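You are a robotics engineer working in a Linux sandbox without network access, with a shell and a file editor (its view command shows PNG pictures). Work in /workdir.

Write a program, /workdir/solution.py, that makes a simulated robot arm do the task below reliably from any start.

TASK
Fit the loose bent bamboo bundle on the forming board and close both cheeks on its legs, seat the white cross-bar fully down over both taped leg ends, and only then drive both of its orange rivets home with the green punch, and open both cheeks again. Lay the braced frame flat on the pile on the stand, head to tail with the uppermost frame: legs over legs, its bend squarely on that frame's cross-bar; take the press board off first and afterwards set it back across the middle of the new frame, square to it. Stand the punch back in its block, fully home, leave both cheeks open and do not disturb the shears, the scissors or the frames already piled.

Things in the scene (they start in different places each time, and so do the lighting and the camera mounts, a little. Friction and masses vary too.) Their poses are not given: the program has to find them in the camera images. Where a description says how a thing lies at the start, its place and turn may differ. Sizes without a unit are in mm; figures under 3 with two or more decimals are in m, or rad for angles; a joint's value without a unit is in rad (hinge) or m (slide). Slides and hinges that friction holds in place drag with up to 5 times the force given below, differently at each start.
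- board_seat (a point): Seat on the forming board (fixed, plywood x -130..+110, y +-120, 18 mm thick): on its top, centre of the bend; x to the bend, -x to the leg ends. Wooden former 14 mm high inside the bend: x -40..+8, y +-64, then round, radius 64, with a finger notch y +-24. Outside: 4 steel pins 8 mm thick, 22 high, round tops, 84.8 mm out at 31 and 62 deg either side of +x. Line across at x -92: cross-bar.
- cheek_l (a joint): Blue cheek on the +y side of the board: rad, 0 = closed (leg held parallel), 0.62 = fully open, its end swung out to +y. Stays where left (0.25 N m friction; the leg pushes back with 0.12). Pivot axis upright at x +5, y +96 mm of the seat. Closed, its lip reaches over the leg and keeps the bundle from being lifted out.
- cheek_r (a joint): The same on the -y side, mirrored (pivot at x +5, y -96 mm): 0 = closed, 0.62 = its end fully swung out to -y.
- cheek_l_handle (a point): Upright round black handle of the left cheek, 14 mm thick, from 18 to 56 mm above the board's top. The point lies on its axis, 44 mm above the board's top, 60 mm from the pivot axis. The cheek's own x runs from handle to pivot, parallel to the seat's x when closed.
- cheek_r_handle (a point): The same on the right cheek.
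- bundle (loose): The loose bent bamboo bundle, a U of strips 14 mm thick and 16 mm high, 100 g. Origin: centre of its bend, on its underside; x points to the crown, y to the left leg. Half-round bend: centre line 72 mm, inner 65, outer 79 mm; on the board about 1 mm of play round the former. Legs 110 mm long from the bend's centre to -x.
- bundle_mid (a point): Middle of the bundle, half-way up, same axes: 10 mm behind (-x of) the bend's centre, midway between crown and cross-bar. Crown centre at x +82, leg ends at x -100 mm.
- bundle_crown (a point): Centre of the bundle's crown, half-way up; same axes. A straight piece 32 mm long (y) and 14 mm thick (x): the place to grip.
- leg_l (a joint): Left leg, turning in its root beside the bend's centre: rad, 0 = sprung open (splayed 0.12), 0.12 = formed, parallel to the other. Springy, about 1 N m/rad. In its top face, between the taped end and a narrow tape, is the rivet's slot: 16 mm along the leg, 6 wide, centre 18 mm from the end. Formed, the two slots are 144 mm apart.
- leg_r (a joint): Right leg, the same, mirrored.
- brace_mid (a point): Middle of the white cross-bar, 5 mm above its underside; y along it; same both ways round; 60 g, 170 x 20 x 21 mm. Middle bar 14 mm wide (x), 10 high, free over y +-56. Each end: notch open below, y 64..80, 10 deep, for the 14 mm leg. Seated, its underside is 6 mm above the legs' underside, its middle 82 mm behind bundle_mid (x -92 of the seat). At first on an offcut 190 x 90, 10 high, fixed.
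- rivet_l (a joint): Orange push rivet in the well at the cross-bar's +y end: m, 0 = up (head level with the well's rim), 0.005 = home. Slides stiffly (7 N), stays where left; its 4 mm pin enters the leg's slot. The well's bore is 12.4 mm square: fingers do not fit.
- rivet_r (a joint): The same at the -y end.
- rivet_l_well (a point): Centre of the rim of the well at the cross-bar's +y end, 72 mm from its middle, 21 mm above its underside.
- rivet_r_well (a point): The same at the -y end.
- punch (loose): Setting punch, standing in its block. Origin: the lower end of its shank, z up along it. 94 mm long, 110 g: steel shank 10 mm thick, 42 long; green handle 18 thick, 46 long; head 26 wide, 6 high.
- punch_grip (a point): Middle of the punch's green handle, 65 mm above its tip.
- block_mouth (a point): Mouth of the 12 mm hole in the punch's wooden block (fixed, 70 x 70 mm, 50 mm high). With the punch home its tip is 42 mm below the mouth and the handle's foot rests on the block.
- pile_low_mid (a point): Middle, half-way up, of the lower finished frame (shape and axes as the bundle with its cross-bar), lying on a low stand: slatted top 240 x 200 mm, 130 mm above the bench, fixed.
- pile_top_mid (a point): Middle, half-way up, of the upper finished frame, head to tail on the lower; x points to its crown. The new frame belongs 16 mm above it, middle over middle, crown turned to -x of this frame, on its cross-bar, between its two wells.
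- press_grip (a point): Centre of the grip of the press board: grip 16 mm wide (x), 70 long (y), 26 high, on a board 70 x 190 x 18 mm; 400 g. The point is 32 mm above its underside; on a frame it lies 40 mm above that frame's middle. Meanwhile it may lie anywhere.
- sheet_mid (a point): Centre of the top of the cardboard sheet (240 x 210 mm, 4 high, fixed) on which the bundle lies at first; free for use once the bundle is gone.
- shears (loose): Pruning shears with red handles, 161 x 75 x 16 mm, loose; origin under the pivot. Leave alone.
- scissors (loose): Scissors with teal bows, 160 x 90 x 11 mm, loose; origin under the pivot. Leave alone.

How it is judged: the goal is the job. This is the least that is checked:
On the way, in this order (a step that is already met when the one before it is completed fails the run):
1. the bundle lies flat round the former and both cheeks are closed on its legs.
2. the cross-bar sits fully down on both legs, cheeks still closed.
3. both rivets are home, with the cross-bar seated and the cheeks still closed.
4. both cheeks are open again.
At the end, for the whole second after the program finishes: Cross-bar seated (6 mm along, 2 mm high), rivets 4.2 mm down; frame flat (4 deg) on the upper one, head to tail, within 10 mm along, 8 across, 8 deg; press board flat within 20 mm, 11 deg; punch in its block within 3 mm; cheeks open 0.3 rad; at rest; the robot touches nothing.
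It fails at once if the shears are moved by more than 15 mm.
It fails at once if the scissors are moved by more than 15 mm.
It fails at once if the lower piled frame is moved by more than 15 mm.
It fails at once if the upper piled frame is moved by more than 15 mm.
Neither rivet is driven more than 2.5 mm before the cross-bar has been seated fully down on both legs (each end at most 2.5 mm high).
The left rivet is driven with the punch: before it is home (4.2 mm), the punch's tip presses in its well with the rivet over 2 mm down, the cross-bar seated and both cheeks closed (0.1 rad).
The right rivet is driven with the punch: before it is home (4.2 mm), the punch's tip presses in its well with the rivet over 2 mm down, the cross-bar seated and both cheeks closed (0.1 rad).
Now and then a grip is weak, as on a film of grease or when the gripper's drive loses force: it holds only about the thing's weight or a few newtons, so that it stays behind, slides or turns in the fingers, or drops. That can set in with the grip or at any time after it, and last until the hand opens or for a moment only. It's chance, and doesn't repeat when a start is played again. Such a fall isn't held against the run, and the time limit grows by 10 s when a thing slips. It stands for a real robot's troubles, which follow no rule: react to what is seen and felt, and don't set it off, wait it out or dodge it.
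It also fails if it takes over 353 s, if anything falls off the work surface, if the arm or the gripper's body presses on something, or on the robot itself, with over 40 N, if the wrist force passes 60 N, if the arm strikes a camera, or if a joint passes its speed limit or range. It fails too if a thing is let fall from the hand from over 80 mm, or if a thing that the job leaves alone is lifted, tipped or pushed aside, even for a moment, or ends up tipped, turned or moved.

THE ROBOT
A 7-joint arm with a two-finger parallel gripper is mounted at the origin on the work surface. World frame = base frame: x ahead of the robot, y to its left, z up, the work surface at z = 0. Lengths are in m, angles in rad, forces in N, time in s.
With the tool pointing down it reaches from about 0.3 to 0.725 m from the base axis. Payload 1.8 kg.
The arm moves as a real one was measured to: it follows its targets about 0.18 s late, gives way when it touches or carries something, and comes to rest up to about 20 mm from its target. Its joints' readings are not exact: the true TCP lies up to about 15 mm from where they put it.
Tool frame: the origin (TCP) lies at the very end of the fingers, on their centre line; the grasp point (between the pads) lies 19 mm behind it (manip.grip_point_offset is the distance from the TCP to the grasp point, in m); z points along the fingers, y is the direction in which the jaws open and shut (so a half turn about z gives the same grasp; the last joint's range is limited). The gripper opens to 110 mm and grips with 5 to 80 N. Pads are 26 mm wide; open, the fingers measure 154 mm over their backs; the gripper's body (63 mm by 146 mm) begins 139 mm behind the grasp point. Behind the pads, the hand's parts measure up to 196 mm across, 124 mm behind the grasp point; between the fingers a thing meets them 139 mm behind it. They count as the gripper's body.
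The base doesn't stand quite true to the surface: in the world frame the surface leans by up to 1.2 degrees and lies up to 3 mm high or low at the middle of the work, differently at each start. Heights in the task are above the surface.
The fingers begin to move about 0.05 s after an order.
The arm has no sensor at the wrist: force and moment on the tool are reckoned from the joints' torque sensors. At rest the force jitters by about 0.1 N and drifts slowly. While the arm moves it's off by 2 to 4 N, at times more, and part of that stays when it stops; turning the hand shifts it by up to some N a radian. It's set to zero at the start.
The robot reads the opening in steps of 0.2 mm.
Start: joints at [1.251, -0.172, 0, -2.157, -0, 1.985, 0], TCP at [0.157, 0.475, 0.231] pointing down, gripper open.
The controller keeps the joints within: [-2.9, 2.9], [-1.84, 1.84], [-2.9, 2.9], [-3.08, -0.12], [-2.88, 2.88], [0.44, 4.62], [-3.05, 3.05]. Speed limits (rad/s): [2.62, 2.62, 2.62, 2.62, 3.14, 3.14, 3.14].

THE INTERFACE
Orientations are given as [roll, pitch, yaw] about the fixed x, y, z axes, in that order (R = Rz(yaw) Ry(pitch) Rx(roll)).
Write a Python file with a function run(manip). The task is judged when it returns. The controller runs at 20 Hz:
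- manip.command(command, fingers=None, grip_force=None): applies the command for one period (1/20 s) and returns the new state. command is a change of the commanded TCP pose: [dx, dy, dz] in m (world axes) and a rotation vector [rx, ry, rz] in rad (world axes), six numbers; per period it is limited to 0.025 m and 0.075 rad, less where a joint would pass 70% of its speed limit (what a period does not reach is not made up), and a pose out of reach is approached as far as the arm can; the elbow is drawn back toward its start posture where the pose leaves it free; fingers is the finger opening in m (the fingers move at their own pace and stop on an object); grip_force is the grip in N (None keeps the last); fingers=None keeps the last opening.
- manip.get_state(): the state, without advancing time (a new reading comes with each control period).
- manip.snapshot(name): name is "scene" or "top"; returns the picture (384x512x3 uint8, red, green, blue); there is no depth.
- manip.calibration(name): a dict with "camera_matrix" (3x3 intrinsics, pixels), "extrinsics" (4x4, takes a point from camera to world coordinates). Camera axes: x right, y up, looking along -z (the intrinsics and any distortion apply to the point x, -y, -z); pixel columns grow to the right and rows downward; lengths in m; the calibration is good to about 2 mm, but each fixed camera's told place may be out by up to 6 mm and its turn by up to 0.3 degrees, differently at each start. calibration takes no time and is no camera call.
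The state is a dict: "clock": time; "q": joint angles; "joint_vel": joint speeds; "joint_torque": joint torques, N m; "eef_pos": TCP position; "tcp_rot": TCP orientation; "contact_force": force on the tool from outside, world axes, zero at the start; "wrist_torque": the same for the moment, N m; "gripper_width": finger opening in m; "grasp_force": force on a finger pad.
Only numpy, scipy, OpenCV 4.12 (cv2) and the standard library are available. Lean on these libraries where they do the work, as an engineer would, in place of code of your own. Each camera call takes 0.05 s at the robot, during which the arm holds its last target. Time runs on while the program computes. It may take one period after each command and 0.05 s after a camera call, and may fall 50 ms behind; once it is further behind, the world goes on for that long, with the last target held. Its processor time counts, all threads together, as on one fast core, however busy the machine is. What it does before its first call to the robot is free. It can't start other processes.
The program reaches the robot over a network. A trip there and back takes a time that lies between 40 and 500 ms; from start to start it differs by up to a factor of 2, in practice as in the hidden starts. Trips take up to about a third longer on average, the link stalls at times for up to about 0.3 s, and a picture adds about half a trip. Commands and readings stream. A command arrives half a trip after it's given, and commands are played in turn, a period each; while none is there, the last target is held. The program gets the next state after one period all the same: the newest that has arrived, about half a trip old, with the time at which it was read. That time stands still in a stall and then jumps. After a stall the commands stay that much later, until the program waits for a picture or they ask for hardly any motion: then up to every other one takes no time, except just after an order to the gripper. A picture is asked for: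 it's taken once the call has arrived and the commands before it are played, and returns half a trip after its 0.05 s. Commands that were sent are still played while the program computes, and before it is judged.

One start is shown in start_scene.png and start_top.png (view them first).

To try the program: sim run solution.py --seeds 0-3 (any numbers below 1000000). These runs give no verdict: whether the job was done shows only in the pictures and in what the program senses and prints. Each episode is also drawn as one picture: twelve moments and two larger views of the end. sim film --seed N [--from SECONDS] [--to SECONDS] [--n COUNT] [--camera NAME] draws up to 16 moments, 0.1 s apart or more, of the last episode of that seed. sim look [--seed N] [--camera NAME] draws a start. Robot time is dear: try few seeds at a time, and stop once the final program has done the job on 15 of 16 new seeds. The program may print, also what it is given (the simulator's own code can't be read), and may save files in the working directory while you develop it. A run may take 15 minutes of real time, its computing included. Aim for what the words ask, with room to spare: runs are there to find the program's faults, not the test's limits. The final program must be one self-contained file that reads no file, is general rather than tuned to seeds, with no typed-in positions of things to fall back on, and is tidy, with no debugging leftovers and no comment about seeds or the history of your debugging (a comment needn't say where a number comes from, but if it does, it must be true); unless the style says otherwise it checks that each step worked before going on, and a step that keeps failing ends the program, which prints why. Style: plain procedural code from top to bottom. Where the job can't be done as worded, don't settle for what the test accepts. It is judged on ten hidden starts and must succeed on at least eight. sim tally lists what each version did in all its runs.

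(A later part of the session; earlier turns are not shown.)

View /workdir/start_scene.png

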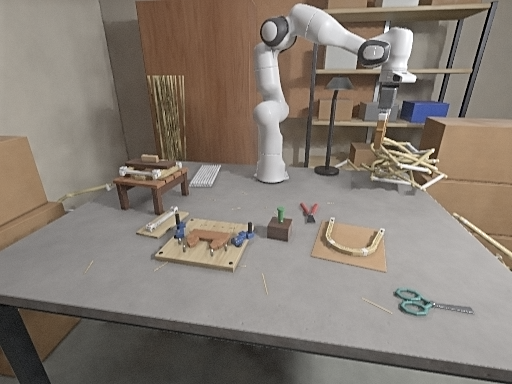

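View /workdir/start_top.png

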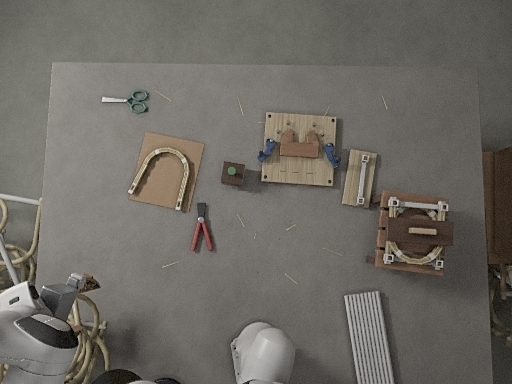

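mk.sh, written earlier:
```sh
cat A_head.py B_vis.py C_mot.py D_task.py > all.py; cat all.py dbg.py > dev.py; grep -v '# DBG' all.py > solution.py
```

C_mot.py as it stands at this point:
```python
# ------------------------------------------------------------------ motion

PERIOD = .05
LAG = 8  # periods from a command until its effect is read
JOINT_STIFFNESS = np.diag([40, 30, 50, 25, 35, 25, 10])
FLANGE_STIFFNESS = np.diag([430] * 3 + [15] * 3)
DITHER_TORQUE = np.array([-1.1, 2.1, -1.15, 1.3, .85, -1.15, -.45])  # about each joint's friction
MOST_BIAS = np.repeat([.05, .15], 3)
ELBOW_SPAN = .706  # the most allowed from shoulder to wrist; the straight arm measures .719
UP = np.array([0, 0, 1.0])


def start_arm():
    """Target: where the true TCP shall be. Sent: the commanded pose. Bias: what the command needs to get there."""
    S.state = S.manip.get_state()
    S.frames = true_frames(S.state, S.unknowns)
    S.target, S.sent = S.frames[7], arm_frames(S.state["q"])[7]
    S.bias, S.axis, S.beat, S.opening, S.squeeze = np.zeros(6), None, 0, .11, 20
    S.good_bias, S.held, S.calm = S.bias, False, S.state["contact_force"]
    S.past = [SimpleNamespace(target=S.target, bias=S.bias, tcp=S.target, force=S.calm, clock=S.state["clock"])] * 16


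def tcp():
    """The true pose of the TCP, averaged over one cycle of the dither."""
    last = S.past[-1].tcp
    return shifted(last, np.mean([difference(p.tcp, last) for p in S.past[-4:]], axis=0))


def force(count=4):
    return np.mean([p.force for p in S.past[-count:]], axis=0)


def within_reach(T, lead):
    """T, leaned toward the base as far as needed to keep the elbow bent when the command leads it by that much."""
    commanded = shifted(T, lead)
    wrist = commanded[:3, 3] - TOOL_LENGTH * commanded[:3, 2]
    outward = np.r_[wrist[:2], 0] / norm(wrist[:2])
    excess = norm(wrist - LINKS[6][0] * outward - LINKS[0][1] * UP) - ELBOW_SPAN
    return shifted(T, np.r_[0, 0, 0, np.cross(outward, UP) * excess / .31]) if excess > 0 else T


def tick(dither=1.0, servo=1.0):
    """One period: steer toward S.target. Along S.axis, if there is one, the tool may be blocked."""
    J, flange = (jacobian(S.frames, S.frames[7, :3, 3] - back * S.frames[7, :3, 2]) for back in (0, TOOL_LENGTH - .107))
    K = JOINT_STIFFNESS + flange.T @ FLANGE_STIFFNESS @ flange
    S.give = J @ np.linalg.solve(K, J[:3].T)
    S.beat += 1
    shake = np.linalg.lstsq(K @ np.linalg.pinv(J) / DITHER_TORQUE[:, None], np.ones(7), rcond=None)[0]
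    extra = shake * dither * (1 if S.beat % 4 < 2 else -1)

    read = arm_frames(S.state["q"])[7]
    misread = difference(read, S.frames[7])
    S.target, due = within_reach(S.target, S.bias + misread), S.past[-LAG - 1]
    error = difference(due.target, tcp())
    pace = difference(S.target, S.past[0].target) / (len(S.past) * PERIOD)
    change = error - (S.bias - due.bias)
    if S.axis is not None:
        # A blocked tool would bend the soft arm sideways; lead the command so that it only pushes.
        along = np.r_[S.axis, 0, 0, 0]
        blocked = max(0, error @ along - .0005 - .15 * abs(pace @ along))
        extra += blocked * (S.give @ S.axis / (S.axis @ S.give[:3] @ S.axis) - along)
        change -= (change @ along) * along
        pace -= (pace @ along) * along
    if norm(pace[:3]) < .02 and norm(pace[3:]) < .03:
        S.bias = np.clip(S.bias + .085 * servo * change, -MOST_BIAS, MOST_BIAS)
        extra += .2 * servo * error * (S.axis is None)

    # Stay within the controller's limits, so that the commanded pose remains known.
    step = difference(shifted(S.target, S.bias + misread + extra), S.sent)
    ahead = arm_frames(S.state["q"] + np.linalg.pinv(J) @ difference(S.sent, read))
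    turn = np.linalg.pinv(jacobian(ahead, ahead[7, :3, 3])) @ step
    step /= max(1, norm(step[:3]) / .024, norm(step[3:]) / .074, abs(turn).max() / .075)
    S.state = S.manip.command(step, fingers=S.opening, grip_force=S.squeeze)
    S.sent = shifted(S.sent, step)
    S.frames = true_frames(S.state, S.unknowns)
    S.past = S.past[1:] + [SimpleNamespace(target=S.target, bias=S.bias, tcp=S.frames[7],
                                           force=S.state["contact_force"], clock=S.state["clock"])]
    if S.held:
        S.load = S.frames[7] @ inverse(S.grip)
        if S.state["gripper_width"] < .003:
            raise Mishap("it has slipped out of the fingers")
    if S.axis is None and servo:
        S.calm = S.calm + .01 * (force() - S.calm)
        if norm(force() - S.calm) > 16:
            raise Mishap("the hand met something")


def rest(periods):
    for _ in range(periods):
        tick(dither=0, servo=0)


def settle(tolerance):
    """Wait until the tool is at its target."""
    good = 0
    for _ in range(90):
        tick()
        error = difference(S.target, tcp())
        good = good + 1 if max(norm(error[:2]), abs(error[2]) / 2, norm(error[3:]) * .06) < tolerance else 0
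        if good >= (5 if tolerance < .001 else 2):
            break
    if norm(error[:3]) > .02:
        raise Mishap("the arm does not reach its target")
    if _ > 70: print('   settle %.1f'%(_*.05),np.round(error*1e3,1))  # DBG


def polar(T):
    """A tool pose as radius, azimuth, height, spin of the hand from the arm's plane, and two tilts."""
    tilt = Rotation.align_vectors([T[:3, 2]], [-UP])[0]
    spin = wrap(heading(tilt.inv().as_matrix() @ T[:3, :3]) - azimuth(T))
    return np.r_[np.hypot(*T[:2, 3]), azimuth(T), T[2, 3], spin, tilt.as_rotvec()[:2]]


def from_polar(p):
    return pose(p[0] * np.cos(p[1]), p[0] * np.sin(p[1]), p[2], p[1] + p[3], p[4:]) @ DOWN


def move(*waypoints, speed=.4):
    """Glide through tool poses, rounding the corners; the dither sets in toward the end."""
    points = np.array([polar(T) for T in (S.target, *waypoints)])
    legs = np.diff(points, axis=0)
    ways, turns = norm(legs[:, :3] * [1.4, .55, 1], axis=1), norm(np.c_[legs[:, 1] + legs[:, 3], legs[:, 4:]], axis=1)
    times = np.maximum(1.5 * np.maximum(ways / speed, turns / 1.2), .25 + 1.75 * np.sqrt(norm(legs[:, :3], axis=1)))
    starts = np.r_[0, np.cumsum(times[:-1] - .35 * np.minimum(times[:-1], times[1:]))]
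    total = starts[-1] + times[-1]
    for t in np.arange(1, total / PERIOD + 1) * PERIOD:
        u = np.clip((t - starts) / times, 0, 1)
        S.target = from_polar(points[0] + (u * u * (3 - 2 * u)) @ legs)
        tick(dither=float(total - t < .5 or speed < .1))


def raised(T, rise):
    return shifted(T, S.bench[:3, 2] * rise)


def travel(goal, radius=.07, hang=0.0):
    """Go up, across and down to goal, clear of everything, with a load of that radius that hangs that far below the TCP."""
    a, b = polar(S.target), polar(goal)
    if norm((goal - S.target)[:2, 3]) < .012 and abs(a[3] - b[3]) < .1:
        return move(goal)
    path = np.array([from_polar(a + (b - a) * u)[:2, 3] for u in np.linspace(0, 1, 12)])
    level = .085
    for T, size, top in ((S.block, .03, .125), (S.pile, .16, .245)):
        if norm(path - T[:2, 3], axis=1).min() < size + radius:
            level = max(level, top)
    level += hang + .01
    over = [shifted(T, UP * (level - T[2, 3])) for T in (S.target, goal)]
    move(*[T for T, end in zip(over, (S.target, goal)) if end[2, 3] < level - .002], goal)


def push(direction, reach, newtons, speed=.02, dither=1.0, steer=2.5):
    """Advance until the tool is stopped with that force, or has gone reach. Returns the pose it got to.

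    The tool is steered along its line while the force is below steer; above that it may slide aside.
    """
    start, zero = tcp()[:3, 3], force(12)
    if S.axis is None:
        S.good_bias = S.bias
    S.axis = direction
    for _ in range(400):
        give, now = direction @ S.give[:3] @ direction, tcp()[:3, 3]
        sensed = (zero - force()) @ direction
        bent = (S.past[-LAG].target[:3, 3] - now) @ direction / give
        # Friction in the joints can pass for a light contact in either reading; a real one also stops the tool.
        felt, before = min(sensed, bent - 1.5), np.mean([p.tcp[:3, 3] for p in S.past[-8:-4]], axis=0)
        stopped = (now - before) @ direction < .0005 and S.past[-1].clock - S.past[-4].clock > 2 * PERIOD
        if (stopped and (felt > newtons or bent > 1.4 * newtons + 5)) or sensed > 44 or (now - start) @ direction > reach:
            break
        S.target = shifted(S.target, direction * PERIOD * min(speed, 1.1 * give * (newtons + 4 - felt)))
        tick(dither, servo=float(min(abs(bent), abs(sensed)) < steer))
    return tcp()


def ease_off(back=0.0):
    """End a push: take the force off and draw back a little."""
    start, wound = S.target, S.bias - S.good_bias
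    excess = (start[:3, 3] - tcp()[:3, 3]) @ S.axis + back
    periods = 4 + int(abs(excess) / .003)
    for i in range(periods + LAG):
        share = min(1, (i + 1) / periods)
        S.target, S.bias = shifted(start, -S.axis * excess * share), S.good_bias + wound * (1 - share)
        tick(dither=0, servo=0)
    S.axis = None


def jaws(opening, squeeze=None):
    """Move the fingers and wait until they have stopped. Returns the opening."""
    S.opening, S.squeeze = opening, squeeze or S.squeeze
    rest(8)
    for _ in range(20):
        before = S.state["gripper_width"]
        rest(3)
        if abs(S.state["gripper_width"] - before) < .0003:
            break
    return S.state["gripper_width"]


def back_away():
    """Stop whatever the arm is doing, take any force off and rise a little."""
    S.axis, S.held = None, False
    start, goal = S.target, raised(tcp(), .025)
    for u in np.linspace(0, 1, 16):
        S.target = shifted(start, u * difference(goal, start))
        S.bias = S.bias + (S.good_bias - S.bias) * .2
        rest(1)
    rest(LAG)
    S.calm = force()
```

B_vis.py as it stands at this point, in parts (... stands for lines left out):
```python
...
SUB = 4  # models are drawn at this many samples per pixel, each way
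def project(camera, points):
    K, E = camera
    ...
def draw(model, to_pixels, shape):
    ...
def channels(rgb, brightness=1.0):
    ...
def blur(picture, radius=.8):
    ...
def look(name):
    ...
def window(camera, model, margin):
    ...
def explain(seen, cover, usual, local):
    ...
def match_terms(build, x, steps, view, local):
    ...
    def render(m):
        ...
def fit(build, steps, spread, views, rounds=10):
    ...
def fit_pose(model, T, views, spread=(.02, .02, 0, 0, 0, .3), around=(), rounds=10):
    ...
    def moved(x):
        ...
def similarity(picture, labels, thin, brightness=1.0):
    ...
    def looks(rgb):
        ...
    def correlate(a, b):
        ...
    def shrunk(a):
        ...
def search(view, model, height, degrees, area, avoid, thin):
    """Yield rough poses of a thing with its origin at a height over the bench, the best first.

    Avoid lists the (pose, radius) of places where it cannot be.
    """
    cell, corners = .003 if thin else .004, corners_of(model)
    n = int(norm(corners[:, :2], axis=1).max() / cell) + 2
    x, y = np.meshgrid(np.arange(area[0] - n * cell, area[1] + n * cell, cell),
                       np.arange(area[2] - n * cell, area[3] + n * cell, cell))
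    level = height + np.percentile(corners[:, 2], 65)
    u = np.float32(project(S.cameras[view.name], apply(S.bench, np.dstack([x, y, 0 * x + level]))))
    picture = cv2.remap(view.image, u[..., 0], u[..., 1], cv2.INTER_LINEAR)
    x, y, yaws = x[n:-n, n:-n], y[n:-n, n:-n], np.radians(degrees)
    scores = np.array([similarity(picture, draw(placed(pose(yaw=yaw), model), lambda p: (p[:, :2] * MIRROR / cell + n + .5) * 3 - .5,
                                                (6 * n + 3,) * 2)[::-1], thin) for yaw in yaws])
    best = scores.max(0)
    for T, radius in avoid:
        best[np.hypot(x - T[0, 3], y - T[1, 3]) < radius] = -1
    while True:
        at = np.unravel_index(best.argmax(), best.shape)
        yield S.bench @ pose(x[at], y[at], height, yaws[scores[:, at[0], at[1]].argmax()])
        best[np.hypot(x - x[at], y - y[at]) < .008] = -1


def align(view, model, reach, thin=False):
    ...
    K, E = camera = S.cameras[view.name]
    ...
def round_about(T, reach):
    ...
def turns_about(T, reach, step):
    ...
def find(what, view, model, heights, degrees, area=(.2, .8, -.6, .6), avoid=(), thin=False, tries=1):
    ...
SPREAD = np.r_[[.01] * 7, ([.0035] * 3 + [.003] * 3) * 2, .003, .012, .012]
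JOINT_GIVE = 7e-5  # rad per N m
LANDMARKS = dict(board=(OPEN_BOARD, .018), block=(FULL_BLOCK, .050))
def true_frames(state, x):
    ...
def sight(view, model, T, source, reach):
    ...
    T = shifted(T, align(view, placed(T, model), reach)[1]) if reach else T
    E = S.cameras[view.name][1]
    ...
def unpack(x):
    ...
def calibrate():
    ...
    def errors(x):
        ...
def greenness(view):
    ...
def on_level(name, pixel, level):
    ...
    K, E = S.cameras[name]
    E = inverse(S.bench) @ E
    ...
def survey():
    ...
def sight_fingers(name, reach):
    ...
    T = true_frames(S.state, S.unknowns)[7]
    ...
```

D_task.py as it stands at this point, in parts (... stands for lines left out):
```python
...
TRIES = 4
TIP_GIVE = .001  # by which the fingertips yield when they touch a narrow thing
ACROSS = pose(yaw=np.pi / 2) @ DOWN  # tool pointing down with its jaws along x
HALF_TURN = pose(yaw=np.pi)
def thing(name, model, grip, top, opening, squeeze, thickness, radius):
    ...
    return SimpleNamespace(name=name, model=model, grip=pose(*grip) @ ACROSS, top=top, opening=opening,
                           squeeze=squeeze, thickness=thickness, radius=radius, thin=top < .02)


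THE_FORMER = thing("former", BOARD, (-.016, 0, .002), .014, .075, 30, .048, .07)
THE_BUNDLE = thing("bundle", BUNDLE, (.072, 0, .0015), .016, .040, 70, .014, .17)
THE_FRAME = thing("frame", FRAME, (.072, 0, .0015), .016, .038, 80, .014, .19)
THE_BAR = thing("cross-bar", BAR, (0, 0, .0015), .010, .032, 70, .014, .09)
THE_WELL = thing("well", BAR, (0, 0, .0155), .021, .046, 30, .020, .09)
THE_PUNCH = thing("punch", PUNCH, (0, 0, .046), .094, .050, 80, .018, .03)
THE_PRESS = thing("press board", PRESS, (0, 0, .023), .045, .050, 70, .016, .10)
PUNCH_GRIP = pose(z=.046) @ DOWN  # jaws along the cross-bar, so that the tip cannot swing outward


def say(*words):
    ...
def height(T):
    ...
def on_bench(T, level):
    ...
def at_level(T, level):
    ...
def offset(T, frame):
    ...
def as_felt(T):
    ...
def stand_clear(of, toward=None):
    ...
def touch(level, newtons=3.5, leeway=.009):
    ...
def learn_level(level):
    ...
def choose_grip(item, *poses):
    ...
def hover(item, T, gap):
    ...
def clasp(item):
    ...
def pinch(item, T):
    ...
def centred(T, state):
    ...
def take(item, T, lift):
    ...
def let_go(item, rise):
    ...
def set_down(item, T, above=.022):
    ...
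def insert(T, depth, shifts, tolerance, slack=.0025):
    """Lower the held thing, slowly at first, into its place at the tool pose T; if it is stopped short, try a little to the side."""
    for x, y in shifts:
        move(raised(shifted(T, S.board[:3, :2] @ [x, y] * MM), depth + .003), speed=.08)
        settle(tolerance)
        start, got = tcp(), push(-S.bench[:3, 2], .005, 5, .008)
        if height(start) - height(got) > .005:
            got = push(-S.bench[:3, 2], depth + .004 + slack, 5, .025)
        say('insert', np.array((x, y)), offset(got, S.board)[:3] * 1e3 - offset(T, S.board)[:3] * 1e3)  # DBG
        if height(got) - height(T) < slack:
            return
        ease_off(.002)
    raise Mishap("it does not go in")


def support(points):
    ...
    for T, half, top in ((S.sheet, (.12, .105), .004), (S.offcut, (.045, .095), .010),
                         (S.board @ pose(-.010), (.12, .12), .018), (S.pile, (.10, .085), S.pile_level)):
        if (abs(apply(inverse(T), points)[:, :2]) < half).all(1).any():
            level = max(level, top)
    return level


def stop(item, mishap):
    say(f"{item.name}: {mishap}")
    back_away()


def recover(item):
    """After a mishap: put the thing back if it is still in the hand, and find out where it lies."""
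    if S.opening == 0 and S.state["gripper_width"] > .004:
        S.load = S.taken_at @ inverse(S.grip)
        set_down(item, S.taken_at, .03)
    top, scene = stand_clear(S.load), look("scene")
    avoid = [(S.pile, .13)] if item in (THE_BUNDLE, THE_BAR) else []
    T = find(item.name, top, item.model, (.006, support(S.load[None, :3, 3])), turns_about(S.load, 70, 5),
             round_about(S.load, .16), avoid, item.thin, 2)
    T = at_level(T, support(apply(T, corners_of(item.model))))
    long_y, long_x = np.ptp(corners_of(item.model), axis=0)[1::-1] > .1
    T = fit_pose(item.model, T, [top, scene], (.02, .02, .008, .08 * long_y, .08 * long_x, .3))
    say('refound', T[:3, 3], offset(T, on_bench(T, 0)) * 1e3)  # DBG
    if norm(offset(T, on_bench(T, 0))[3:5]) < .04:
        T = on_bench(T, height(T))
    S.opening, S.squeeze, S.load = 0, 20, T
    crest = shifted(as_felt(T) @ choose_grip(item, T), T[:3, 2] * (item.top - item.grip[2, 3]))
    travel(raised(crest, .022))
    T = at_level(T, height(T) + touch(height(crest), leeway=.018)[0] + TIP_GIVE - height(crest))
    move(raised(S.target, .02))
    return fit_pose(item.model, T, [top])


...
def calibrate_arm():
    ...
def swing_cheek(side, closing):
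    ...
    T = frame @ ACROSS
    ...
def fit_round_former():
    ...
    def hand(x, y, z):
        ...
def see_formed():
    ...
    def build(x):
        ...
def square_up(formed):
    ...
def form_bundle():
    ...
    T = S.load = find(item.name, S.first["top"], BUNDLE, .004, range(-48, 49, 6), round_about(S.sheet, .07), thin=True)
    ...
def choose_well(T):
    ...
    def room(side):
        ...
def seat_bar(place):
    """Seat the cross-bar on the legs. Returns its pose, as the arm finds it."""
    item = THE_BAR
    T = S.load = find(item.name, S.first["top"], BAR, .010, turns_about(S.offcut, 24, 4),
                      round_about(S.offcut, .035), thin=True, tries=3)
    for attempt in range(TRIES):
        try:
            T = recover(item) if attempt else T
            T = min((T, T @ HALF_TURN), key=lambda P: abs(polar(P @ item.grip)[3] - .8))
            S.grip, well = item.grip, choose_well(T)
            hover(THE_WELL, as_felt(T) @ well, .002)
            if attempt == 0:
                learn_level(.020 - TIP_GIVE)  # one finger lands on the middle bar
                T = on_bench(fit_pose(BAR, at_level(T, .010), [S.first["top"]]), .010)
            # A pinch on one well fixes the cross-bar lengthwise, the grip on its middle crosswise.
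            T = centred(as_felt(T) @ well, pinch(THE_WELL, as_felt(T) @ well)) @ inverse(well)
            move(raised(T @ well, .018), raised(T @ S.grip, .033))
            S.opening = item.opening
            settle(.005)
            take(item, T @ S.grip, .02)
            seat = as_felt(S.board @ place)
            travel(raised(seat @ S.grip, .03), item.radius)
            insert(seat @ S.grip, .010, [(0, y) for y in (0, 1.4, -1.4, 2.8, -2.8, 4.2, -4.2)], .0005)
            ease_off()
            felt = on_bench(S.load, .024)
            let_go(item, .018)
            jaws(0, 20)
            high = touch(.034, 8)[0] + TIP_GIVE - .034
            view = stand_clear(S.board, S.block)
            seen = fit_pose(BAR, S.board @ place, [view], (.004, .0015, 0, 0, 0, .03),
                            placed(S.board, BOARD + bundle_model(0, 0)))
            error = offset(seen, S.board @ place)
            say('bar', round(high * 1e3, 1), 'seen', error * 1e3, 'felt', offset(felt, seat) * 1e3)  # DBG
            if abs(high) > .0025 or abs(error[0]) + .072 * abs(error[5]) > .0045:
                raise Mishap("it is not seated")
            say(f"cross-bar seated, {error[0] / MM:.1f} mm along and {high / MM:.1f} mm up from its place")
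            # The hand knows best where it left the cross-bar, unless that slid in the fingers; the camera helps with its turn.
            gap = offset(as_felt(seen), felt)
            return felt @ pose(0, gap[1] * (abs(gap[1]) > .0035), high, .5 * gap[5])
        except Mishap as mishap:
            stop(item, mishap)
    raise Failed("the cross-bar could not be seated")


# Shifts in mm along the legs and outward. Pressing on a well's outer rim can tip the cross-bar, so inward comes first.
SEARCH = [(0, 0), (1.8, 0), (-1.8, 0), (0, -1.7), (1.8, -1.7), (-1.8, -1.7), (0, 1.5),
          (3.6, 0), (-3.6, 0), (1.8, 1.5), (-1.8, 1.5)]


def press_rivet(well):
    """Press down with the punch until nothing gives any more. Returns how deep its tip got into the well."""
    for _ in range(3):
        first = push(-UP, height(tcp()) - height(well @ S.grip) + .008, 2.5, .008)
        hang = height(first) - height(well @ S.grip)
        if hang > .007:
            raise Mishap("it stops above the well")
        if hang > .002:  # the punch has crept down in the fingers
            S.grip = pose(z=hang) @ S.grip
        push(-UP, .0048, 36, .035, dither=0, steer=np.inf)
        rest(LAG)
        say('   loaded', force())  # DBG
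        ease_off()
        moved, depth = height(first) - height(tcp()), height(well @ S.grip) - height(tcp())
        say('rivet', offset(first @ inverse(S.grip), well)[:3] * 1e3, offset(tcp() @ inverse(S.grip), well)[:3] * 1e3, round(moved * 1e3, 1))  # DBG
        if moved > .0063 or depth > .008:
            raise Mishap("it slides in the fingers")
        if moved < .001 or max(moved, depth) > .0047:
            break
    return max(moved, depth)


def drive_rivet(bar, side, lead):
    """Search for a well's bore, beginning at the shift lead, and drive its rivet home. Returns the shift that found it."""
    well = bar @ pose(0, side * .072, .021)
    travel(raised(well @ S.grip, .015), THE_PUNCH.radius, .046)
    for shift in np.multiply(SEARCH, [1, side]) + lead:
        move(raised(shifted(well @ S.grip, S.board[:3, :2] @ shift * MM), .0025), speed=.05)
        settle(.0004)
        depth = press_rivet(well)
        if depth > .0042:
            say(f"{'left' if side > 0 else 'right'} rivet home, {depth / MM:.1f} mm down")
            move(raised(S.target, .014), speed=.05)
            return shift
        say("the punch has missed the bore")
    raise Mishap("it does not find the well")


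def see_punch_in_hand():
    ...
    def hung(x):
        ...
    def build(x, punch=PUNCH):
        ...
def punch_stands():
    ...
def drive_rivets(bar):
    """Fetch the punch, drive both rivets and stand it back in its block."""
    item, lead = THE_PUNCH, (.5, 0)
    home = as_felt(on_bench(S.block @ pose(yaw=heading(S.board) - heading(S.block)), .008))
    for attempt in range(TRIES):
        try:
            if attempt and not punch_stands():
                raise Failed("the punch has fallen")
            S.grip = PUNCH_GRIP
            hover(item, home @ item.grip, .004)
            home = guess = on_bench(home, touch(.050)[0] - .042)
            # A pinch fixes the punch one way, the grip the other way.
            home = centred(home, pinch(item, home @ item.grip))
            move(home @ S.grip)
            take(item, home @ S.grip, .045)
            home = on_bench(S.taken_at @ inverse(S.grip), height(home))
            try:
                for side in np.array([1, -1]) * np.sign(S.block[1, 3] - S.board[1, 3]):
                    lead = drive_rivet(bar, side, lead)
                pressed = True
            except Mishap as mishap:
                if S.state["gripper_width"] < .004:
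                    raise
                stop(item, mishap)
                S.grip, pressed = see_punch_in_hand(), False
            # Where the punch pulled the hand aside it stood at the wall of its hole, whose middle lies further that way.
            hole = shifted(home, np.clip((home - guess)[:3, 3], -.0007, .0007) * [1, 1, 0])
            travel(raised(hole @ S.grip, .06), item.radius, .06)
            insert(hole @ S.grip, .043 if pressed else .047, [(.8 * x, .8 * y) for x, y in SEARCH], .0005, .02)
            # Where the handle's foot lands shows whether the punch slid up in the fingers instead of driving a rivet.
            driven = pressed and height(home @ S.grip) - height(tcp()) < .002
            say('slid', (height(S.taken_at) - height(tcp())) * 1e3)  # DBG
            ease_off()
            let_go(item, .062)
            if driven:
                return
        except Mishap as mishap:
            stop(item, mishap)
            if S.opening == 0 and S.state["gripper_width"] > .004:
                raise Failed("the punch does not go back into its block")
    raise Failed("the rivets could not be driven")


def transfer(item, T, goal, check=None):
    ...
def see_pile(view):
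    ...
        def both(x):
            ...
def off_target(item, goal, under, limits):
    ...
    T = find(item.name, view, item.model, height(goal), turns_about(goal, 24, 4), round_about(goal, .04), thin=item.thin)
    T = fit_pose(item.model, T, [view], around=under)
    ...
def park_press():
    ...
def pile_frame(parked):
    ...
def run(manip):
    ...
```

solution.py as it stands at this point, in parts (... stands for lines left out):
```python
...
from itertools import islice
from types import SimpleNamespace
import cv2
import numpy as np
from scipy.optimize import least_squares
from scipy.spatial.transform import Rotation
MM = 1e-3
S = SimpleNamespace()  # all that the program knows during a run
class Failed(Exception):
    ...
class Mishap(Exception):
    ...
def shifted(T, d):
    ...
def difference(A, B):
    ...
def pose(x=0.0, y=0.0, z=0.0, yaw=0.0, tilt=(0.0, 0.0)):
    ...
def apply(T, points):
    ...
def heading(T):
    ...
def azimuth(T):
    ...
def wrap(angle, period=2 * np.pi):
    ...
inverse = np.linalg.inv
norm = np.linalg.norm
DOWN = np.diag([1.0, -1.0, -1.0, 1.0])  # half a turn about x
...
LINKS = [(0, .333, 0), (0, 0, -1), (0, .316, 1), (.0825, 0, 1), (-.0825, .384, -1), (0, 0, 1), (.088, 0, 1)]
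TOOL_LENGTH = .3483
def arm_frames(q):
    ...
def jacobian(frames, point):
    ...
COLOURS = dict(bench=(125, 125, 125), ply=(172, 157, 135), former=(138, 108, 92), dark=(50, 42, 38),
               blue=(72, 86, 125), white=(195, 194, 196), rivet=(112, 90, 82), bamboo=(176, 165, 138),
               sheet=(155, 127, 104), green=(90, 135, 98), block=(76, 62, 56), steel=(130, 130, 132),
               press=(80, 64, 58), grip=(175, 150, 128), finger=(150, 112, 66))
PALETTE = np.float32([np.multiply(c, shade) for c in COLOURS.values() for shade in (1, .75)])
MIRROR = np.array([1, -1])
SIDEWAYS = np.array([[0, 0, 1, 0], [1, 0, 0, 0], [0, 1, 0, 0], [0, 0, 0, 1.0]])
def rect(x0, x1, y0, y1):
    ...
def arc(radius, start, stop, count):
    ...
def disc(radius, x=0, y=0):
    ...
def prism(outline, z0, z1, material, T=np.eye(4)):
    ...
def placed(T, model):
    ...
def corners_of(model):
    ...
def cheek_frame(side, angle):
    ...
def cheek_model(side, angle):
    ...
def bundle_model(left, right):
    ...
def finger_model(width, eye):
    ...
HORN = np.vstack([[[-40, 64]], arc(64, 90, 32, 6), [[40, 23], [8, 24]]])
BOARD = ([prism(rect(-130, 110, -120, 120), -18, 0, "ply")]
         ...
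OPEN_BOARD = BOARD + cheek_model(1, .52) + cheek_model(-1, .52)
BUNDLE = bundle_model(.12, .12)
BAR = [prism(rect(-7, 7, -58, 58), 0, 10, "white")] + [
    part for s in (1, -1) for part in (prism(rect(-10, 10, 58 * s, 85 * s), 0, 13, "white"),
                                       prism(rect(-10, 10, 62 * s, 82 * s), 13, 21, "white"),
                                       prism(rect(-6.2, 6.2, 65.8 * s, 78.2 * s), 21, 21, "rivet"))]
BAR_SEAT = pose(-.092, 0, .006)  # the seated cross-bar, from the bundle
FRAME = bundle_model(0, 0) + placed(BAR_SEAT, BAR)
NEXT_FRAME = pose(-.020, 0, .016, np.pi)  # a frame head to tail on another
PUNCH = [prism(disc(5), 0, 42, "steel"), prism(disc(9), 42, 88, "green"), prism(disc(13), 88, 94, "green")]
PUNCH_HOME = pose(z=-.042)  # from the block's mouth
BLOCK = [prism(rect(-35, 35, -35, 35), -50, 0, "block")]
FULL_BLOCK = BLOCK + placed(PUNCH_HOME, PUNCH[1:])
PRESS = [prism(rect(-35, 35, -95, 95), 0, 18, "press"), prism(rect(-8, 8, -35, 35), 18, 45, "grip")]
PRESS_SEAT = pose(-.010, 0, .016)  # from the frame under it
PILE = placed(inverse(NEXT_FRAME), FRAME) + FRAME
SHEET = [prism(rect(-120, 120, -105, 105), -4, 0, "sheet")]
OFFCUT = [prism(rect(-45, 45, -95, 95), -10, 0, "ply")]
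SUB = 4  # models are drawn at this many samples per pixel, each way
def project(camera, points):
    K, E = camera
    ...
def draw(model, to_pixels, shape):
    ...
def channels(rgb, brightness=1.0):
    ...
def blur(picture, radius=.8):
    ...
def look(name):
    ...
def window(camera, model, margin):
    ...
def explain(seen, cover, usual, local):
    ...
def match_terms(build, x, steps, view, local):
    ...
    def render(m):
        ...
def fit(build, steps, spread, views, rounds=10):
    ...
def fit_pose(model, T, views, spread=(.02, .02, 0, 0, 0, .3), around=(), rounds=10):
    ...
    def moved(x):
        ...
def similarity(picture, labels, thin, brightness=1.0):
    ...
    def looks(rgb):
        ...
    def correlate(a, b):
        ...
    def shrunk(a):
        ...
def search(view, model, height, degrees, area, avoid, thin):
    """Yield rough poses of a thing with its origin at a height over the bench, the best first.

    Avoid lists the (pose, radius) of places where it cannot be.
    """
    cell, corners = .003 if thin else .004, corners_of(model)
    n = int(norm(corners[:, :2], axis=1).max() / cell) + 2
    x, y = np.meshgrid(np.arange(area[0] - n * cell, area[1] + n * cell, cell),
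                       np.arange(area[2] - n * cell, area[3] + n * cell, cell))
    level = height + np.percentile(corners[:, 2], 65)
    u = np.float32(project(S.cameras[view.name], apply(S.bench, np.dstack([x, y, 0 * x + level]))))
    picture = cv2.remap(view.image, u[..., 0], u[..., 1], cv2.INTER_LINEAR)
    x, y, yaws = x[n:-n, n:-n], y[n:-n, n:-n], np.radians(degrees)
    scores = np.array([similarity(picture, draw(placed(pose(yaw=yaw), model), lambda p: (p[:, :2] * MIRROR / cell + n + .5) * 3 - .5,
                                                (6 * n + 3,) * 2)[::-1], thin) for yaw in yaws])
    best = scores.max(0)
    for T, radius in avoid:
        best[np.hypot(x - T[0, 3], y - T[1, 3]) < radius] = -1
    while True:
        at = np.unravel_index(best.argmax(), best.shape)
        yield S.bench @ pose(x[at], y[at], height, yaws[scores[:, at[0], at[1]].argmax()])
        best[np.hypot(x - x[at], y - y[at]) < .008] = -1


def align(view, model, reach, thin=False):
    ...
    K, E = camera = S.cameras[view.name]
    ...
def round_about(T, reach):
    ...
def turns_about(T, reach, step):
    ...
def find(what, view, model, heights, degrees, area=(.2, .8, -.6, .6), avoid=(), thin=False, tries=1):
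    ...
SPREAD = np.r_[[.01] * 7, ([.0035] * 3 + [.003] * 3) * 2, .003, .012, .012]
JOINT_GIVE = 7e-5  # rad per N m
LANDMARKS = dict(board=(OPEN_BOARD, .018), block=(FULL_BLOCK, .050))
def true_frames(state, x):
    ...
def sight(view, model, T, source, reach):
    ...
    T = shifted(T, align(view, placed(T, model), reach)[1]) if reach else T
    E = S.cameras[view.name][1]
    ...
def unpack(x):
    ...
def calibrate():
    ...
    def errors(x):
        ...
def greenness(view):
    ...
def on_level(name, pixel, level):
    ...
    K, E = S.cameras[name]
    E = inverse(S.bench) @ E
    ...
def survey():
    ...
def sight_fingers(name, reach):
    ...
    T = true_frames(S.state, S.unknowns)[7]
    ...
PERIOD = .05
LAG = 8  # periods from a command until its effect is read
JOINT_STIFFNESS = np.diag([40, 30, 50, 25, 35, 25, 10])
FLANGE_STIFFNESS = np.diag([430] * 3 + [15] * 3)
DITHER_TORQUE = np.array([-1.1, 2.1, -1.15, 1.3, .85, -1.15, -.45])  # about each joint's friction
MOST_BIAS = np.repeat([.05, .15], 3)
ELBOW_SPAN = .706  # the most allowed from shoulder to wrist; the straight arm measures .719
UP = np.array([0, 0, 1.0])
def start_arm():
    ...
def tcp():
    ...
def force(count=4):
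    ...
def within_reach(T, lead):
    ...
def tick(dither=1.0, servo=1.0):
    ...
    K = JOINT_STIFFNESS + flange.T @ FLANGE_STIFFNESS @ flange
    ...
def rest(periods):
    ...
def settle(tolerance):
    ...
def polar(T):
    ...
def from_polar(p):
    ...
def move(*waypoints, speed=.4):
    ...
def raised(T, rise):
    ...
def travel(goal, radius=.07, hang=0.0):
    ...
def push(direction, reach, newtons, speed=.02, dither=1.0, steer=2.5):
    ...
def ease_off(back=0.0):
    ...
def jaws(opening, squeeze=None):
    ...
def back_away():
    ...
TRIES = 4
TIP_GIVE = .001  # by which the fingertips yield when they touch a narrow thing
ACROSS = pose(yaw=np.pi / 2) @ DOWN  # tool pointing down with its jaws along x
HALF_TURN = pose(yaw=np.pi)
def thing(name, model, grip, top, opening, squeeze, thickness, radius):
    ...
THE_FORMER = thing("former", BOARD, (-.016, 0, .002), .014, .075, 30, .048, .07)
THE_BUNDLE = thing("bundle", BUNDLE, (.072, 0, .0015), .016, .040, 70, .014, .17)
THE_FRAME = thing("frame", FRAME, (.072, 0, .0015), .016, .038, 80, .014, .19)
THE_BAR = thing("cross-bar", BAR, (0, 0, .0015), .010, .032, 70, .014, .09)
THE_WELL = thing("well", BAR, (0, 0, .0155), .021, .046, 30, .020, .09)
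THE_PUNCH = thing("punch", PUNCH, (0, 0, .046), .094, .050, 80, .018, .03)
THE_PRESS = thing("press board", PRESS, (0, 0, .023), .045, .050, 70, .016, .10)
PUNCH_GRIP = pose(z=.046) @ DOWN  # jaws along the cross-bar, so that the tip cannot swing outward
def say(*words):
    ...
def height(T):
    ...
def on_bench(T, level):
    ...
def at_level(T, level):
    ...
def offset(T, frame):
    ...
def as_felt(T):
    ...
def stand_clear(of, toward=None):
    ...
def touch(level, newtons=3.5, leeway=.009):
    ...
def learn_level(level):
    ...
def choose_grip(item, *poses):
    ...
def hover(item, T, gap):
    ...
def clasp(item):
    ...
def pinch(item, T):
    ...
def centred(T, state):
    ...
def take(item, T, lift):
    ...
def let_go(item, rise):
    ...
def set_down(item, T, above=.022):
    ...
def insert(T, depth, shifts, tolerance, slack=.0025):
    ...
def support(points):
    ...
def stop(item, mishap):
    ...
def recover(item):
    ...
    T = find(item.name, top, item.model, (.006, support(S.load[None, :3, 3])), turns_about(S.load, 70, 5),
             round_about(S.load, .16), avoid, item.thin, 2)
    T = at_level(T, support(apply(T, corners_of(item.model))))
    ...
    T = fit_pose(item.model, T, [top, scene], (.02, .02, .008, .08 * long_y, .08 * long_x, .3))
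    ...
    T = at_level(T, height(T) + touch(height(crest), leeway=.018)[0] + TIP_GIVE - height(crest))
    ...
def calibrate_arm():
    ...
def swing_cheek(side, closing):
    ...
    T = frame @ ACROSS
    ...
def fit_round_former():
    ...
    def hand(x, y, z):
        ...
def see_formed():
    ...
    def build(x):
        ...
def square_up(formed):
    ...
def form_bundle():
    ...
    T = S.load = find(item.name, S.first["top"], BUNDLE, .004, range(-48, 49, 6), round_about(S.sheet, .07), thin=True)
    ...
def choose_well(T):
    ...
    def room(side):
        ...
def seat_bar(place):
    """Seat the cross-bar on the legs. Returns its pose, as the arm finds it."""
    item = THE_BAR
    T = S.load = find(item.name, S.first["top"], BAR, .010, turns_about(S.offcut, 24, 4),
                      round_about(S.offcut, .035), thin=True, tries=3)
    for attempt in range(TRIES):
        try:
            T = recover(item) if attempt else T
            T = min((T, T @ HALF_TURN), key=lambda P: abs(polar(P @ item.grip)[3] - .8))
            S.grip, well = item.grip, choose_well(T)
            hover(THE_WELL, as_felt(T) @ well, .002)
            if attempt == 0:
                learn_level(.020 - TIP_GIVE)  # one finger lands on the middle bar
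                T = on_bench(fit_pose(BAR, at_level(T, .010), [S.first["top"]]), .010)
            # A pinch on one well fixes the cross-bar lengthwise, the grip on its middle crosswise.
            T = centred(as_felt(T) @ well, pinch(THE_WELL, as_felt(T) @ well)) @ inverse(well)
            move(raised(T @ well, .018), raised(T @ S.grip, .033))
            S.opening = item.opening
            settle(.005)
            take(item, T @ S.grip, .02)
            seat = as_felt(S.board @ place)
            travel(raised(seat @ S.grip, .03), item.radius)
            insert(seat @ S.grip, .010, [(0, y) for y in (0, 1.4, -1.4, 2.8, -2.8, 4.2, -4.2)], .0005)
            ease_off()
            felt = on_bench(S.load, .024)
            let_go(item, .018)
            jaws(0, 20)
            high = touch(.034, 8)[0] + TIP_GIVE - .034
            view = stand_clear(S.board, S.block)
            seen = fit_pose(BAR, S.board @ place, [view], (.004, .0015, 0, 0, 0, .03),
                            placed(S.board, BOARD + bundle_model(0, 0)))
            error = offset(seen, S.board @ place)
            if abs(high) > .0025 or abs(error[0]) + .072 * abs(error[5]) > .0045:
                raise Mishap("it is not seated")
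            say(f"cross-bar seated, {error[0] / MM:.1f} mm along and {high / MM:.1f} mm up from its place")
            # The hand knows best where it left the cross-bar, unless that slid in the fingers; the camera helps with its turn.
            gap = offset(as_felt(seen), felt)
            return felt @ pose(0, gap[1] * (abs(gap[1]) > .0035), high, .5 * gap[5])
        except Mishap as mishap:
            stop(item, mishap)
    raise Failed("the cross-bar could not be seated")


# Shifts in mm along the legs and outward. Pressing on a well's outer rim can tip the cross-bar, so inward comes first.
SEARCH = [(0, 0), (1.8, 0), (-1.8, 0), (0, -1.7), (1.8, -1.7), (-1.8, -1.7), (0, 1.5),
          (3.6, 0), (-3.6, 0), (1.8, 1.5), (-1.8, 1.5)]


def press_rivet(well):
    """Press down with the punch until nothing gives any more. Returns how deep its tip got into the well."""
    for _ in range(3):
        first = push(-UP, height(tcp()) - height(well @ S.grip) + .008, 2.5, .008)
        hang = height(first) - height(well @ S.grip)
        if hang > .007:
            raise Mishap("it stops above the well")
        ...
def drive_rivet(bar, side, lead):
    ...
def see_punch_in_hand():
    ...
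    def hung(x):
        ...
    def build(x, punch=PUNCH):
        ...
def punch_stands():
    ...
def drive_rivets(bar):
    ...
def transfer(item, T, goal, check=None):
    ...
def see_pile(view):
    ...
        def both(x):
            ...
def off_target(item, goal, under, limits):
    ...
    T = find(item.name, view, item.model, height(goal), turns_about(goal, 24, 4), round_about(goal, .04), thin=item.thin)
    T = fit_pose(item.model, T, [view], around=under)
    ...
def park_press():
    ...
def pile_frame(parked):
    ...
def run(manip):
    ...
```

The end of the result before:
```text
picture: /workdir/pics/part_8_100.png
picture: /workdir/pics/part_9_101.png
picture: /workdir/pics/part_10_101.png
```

```bash
cd /workdir && python3 - <<'E'
def sub(s,a,b):
    assert a in s,a
    return s.replace(a,b)
s=open('C_mot.py').read()
s=sub(s,'"it has slipped out of the fingers"','"it slips out of the fingers"')
open('C_mot.py','w').write(s)
s=open('B_vis.py').read()
s=sub(s,'''    scores = np.array([similarity(picture, draw(placed(pose(yaw=yaw), model), lambda p: (p[:, :2] * MIRROR / cell + n + .5) * 3 - .5,
                                                (6 * n + 3,) * 2)[::-1], thin) for yaw in yaws])
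''','''    drawings = [draw(placed(pose(yaw=yaw), model), lambda p: (p[:, :2] * MIRROR / cell + n + .5) * 3 - .5, (6 * n + 3,) * 2)
                for yaw in yaws]
    scores = np.array([similarity(picture, drawing[::-1], thin) for drawing in drawings])
''')
open('B_vis.py','w').write(s)
s=open('D_task.py').read()
s=sub(s,"slowly at first, into its place at the tool pose T; if it is stopped short, try a little to the side.","slowly at first, into its place at the tool pose T; if it stops short, try a little aside.")
s=sub(s,'''def stop(item''','''def holding():
    """Whether there is still something between the shut fingers, if only at their very tips."""
    return S.opening == 0 and (S.state["gripper_width"] > .002 or S.state["grasp_force"] > 5)


def stop(item''')
s=s.replace('''if S.opening == 0 and S.state["gripper_width"] > .004:''','if holding():')
s=sub(s,'''                if S.state["gripper_width"] < .004:
                    raise
''','''                if not holding():
                    raise
''')
s=sub(s,".010, .032, 70, .014",".010, .032, 50, .014")
s=sub(s,'''            if abs(high) > .0025 or abs(error[0]) + .072 * abs(error[5]) > .0045:
                raise Mishap("it is not seated")
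            say(f"cross-bar seated, {error[0] / MM:.1f} mm along and {high / MM:.1f} mm up from its place")
''','''            say(f"cross-bar lies {error[0] / MM:.1f} mm along, {high / MM:.1f} mm up and {np.degrees(error[5]):.1f} deg from its seat")
            if not -.004 < high < .0025 or abs(error[0]) + .072 * abs(error[5]) > .005:
                raise Mishap("it is not seated")
''')
s=s.replace('''            say(f"cross-bar lies {error[0] / MM:.1f} mm along, {high / MM:.1f} mm up and {np.degrees(error[5]):.1f} deg from its seat")
            if not -.004 < high < .0025 or abs(error[0]) + .072 * abs(error[5]) > .005:''','''            along, turn = offset(seen, S.board @ place)[[0, 5]]
            say(f"cross-bar lies {along / MM:.1f} mm along, {high / MM:.1f} mm up and {np.degrees(turn):.1f} deg from its seat")
            if not -.004 < high < .0025 or abs(along) + .072 * abs(turn) > .005:''')
s=sub(s,'''            error = offset(seen, S.board @ place)
            say('bar', round(high * 1e3, 1), 'seen', error * 1e3,''','''            say('bar', round(high * 1e3, 1), 'seen', offset(seen, S.board @ place) * 1e3,''')
s=sub(s,"seat = as_felt(S.board @ place)\n","seat = as_felt(S.board @ place) @ pose(.001)  # the hand drifts inward as it comes down\n")
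a=s.index("SEARCH = [");b=s.index("def press_rivet")
s=s[:a]+'''SEARCH = [(0, 0), (1.1, -1.1), (-1.1, 1.1), (-1.1, -1.1), (1.1, 1.1),
          (3, 0), (-3, 0), (0, -3), (2.8, -2.2), (-2.8, -2.2), (0, 2.8)]


'''+s[b:]
s=sub(s,'''            S.grip = pose(z=hang) @ S.grip
''','''            S.grip = pose(z=hang) @ S.grip
        elif hang > 0:
            well = raised(well, hang)
''')
s=sub(s,'''Returns how deep its tip got into the well."""''','''Returns how deep its tip got, and the well as felt."""''')
s=sub(s,"    return max(moved, depth)\n","    return max(moved, depth), well\n")
s=sub(s,"depth = press_rivet(well)","depth, well = press_rivet(well)")
open('D_task.py','w').write(s)
E
sh mk.sh; time sim run dev.py --seeds 6,100,101,104
```

```text
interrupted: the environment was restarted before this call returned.
```

Call bash:
```json
{"restart": true}
```

```bash
cd /workdir; ls -la --time-style=full-iso solution.py all.py ?_*.py; grep -c "def holding" solution.py D_task.py; grep -c DBG solution.py; python3 -m py_compile solution.py && echo compiles; ls -t pics | head -5; timeout 20 sim tally | tail -25
```

```text
-rw-r--r-- 1 agent agent  7299 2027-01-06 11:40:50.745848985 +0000 A_head.py
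-rw-r--r-- 1 agent agent 16936 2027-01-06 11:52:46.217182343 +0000 B_vis.py
-rw-r--r-- 1 agent agent  9580 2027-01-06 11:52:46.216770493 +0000 C_mot.py
-rw-r--r-- 1 agent agent 28079 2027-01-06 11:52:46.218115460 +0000 D_task.py
-rw-r--r-- 1 agent agent 61894 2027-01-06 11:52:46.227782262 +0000 all.py
-rw-r--r-- 1 agent agent 60244 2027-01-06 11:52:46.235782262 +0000 solution.py
solution.py:1
D_task.py:1
0
compiles
part_10_101.png
part_9_101.png
part_8_100.png
film_51_103.png
film_51_102.png
versions 1-8: 25 runs
version 9, dev.py: 1 runs, on seeds 0; peak wrist force 42 N, highest fall 0 mm, largest shift of a thing to be left alone 0 mm
version 10, e5.py: 1 runs, on seeds 4; peak wrist force 2 N, highest fall 0 mm, largest shift of a thing to be left alone 0 mm
version 11, dev.py: 2 runs, on seeds 1-2; peak wrist force 60 N, highest fall 0 mm, largest shift of a thing to be left alone 0 mm
version 12, dev.py: 2 runs, on seeds 1-2; peak wrist force 41 N, highest fall 1 mm, largest shift of a thing to be left alone 0 mm
version 13, dev.py: 2 runs, on seeds 1-2; peak wrist force 34 N, highest fall 0 mm, largest shift of a thing to be left alone 0 mm
version 14, dev.py: 2 runs, on seeds 2-3; peak wrist force 34 N, highest fall 3 mm, largest shift of a thing to be left alone 1 mm
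version 15, dev.py: 2 runs, on seeds 3-4; peak wrist force 46 N, highest fall 1 mm, largest shift of a thing to be left alone 0 mm
version 16, dev.py: 2 runs, on seeds 5-6; peak wrist force 34 N, highest fall 84 mm, largest shift of a thing to be left alone 1 mm
version 17, dev.py: 4 runs, on seeds 7-10; peak wrist force 45 N, highest fall 2 mm, largest shift of a thing to be left alone 14 mm
version 18, dev.py: 4 runs, on seeds 7-9,12; peak wrist force 48 N, highest fall 2 mm, largest shift of a thing to be left alone 0 mm
version 19, solution.py: 4 runs, on seeds 100-103; peak wrist force 48 N, highest fall 8 mm, largest shift of a thing to be left alone 4 mm
version 20, dev.py: 4 runs, on seeds 6,100-101,104; peak wrist force 38 N, highest fall 0 mm, largest shift of a thing to be left alone 0 mm
The program as it stands hasn't run.
```

```bash
cd /workdir && cp solution.py v21.py && (setsid nohup sim run solution.py --seeds 105-108 > run21.txt 2>&1 &) ; python3 - <<'E'
def sub(s,a,b):
    assert a in s,a
    return s.replace(a,b)
s=open('v21.py').read()
s=sub(s,'"it slips out of the fingers"','"it has slipped out of the fingers"')
a=s.index("def holding");b=s.index("def stop(item");s=s[:a]+s[b:]
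s=sub(s,'if not holding():','if S.state["gripper_width"] < .004:')
s=sub(s,'if holding():','if S.opening == 0 and S.state["gripper_width"] > .004:')
s=sub(s,".010, .032, 50, .014",".010, .032, 70, .014")
a=s.index("            along, turn = offset(seen");b=s.index("            # The hand knows best")
s=s[:a]+'''            error = offset(seen, S.board @ place)
            if abs(high) > .0025 or abs(error[0]) + .072 * abs(error[5]) > .0045:
                raise Mishap("it is not seated")
            say(f"cross-bar seated, {error[0] / MM:.1f} mm along and {high / MM:.1f} mm up from its place")
'''+s[b:]
s=sub(s," @ pose(.001)  # the hand drifts inward as it comes down","")
a=s.index("SEARCH = [");b=s.index("def press_rivet")
s=s[:a]+'''SEARCH = [(0, 0), (1.8, 0), (-1.8, 0), (0, -1.7), (1.8, -1.7), (-1.8, -1.7), (0, 1.5),
          (3.6, 0), (-3.6, 0), (1.8, 1.5), (-1.8, 1.5)]


'''+s[b:]
s=sub(s,'''        elif hang > 0:
            well = raised(well, hang)
''','')
s=sub(s,"Returns how deep its tip got, and the well as felt.","Returns how deep its tip got into the well.")
s=sub(s,"max(moved, depth), well\n","max(moved, depth)\n");s=sub(s,"depth, well = press_rivet","depth = press_rivet")
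compile(s,'v19','exec');open('v19.py','w').write(s)
E
grep -n "error\b" v21.py | sed -n 1,30p; grep -n "#" v21.py | cut -c1-150; grep -nE "open\(|pickle|seed|DBG|dbg" v21.py
```

```bash
cd /workdir && for i in $(seq 1 138); do grep -qE "^[0-9]+ run" run21.txt && break; sleep 5; done; cat run21.txt
```

```text
575:    error = difference(due.target, tcp())
577:    change = error - (S.bias - due.bias)
581:        blocked = max(0, error @ along - .0005 - .15 * abs(pace @ along))
587:        extra += .2 * servo * error * (S.axis is None)
619:        error = difference(S.target, tcp())
620:        good = good + 1 if max(norm(error[:2]), abs(error[2]) / 2, norm(error[3:]) * .06) < tolerance else 0
623:    if norm(error[:3]) > .02:
780:    """A pose from the camera, corrected by what the arm has felt of its sideways error."""
1063:            # The cheeks' stops tell the arm's sideways error at the board, the pins how that changes across the bench.
1281:    along, across, turn = error = offset(T, goal)[[0, 1, 5]]
1283:    return T if (abs(error) > limits).any() else None
18:S = SimpleNamespace()  # all that the program knows during a run
29:# ---------------------------------------------------------------- geometry
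67:DOWN = np.diag([1.0, -1.0, -1.0, 1.0])  # half a turn about x
69:# Modified Denavit-Hartenberg table: a, d, sine of the link's twist.
89:# ------------------------------------------------------------------ models
90:# A model is a list of prisms, in the order in which they hide each other.
172:BAR_SEAT = pose(-.092, 0, .006)  # the seated cross-bar, from the bundle
174:NEXT_FRAME = pose(-.020, 0, .016, np.pi)  # a frame head to tail on another
176:PUNCH_HOME = pose(z=-.042)  # from the block's mouth
180:PRESS_SEAT = pose(-.010, 0, .016)  # from the frame under it
186:# ------------------------------------------------------------------ vision
188:SUB = 4  # models are drawn at this many samples per pixel, each way
279:    # The camera sharpens brightness and blurs colour.
417:# ------------------------------------------------------------- calibration
418:# Unknowns: 7 joint offsets, 6 for each camera, 3 for the bench, and x, y, yaw of each landmark.
421:JOINT_GIVE = 7e-5  # rad per N m
522:# ------------------------------------------------------------------ motion
525:LAG = 8  # periods from a command until its effect is read
528:DITHER_TORQUE = np.array([-1.1, 2.1, -1.15, 1.3, .85, -1.15, -.45])  # about each joint's friction
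530:ELBOW_SPAN = .706  # the most allowed from shoulder to wrist; the straight arm measures .719
579:        # A blocked tool would bend the soft arm sideways; lead the command so that it only pushes.
589:    # Stay within the controller's limits, so that the commanded pose remains known.
684:        # Friction in the joints can pass for a light contact in either reading; a real one also stops the tool.
730:# ---------------------------------------------------------------- handling
733:TIP_GIVE = .001  # by which the fingertips yield when they touch a narrow thing
734:ACROSS = pose(yaw=np.pi / 2) @ DOWN  # tool pointing down with its jaws along x
751:PUNCH_GRIP = pose(z=.046) @ DOWN  # jaws along the cross-bar, so that the tip cannot swing outward
935:# --------------------------------------------------------------------- job
1063:            # The cheeks' stops tell the arm's sideways error at the board, the pins how that changes across the bench.
1099:                learn_level(.020 - TIP_GIVE)  # one finger lands on the middle bar
1101:            # A pinch on one well fixes the cross-bar lengthwise, the grip on its middle crosswise.
1107:            seat = as_felt(S.board @ place) @ pose(.001)  # the hand drifts inward as it comes down
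1122:            # The hand knows best where it left the cross-bar, unless that slid in the fingers; the camera helps with its turn.
1130:# Shifts in mm along the legs and outward. Pressing on a well's outer rim can tip the cross-bar, so inward comes first.
1142:        if hang > .002:  # the punch has crept down in the fingers
1211:            # A pinch fixes the punch one way, the grip the other way.
1225:            # Where the punch pulled the hand aside it stood at the wall of its hole, whose middle lies further that way.
1229:            # Where the handle's foot lands shows whether the punch slid up in the fingers instead of driving a rivet.
```

```text
bash: line 15: setsid: command not found
```

```bash
cd /workdir; OMP_NUM_THREADS=1 timeout 25 python3 - <<'E'
import glob,os,pickle,time
for p in glob.glob('d/r_*.pk'):
    if os.path.getmtime(p)<os.path.getmtime('v21.py')-330:continue
    f=open(p,'rb');t=0;st=None;last=None
    while 1:
        try:r=pickle.load(f)
        except Exception:break
        last=r[0]
        if r[0]=='c':t=r[3]['clock']
        if r[0]=='S':st=r[1]
    print(p,time.ctime(os.path.getmtime(p)),'clock',round(t,1),'last record',last,'pile_level',st and st.get('pile_level'))
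E
diff v19.py v21.py | grep -c '^[<>]'
```

```text
d/r_38399.pk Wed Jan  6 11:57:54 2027 clock 197.5 last record c pile_level 0.162
d/r_37399.pk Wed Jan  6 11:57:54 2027 clock 201.6 last record c pile_level 0.162
d/r_31949.pk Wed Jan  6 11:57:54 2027 clock 193.1 last record c pile_level 0.162
d/r_36968.pk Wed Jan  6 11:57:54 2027 clock 183.1 last record c pile_level 0.162
35
```

```bash
cd /workdir && python3 - <<'E'
s=open('v19.py').read()
a=s.index("    drawings = [draw(");b=s.index("    best = scores.max(0)")
s=s[:a]+'''    scores = np.array([similarity(picture, draw(placed(pose(yaw=yaw), model), lambda p: (p[:, :2] * MIRROR / cell + n + .5) * 3 - .5,
                                                (6 * n + 3,) * 2)[::-1], thin) for yaw in yaws])
'''+s[b:]
s=s.replace("if it stops short, try a little aside.","if it is stopped short, try a little to the side.")
compile(s,'s','exec');open('solution.py','w').write(s)
E
grep -cE "DBG|dbg|pickle|seed" solution.py; timeout 20 sim tally | tail -4
```

```text
0
version 17, dev.py: 4 runs, on seeds 7-10; peak wrist force 45 N, highest fall 2 mm, largest shift of a thing to be left alone 14 mm
version 18, dev.py: 4 runs, on seeds 7-9,12; peak wrist force 48 N, highest fall 2 mm, largest shift of a thing to be left alone 0 mm
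version 19, solution.py as it stands: 4 runs, on seeds 100-103; peak wrist force 48 N, highest fall 8 mm, largest shift of a thing to be left alone 4 mm
version 20, dev.py: 4 runs, on seeds 6,100-101,104; peak wrist force 38 N, highest fall 0 mm, largest shift of a thing to be left alone 0 mm
```

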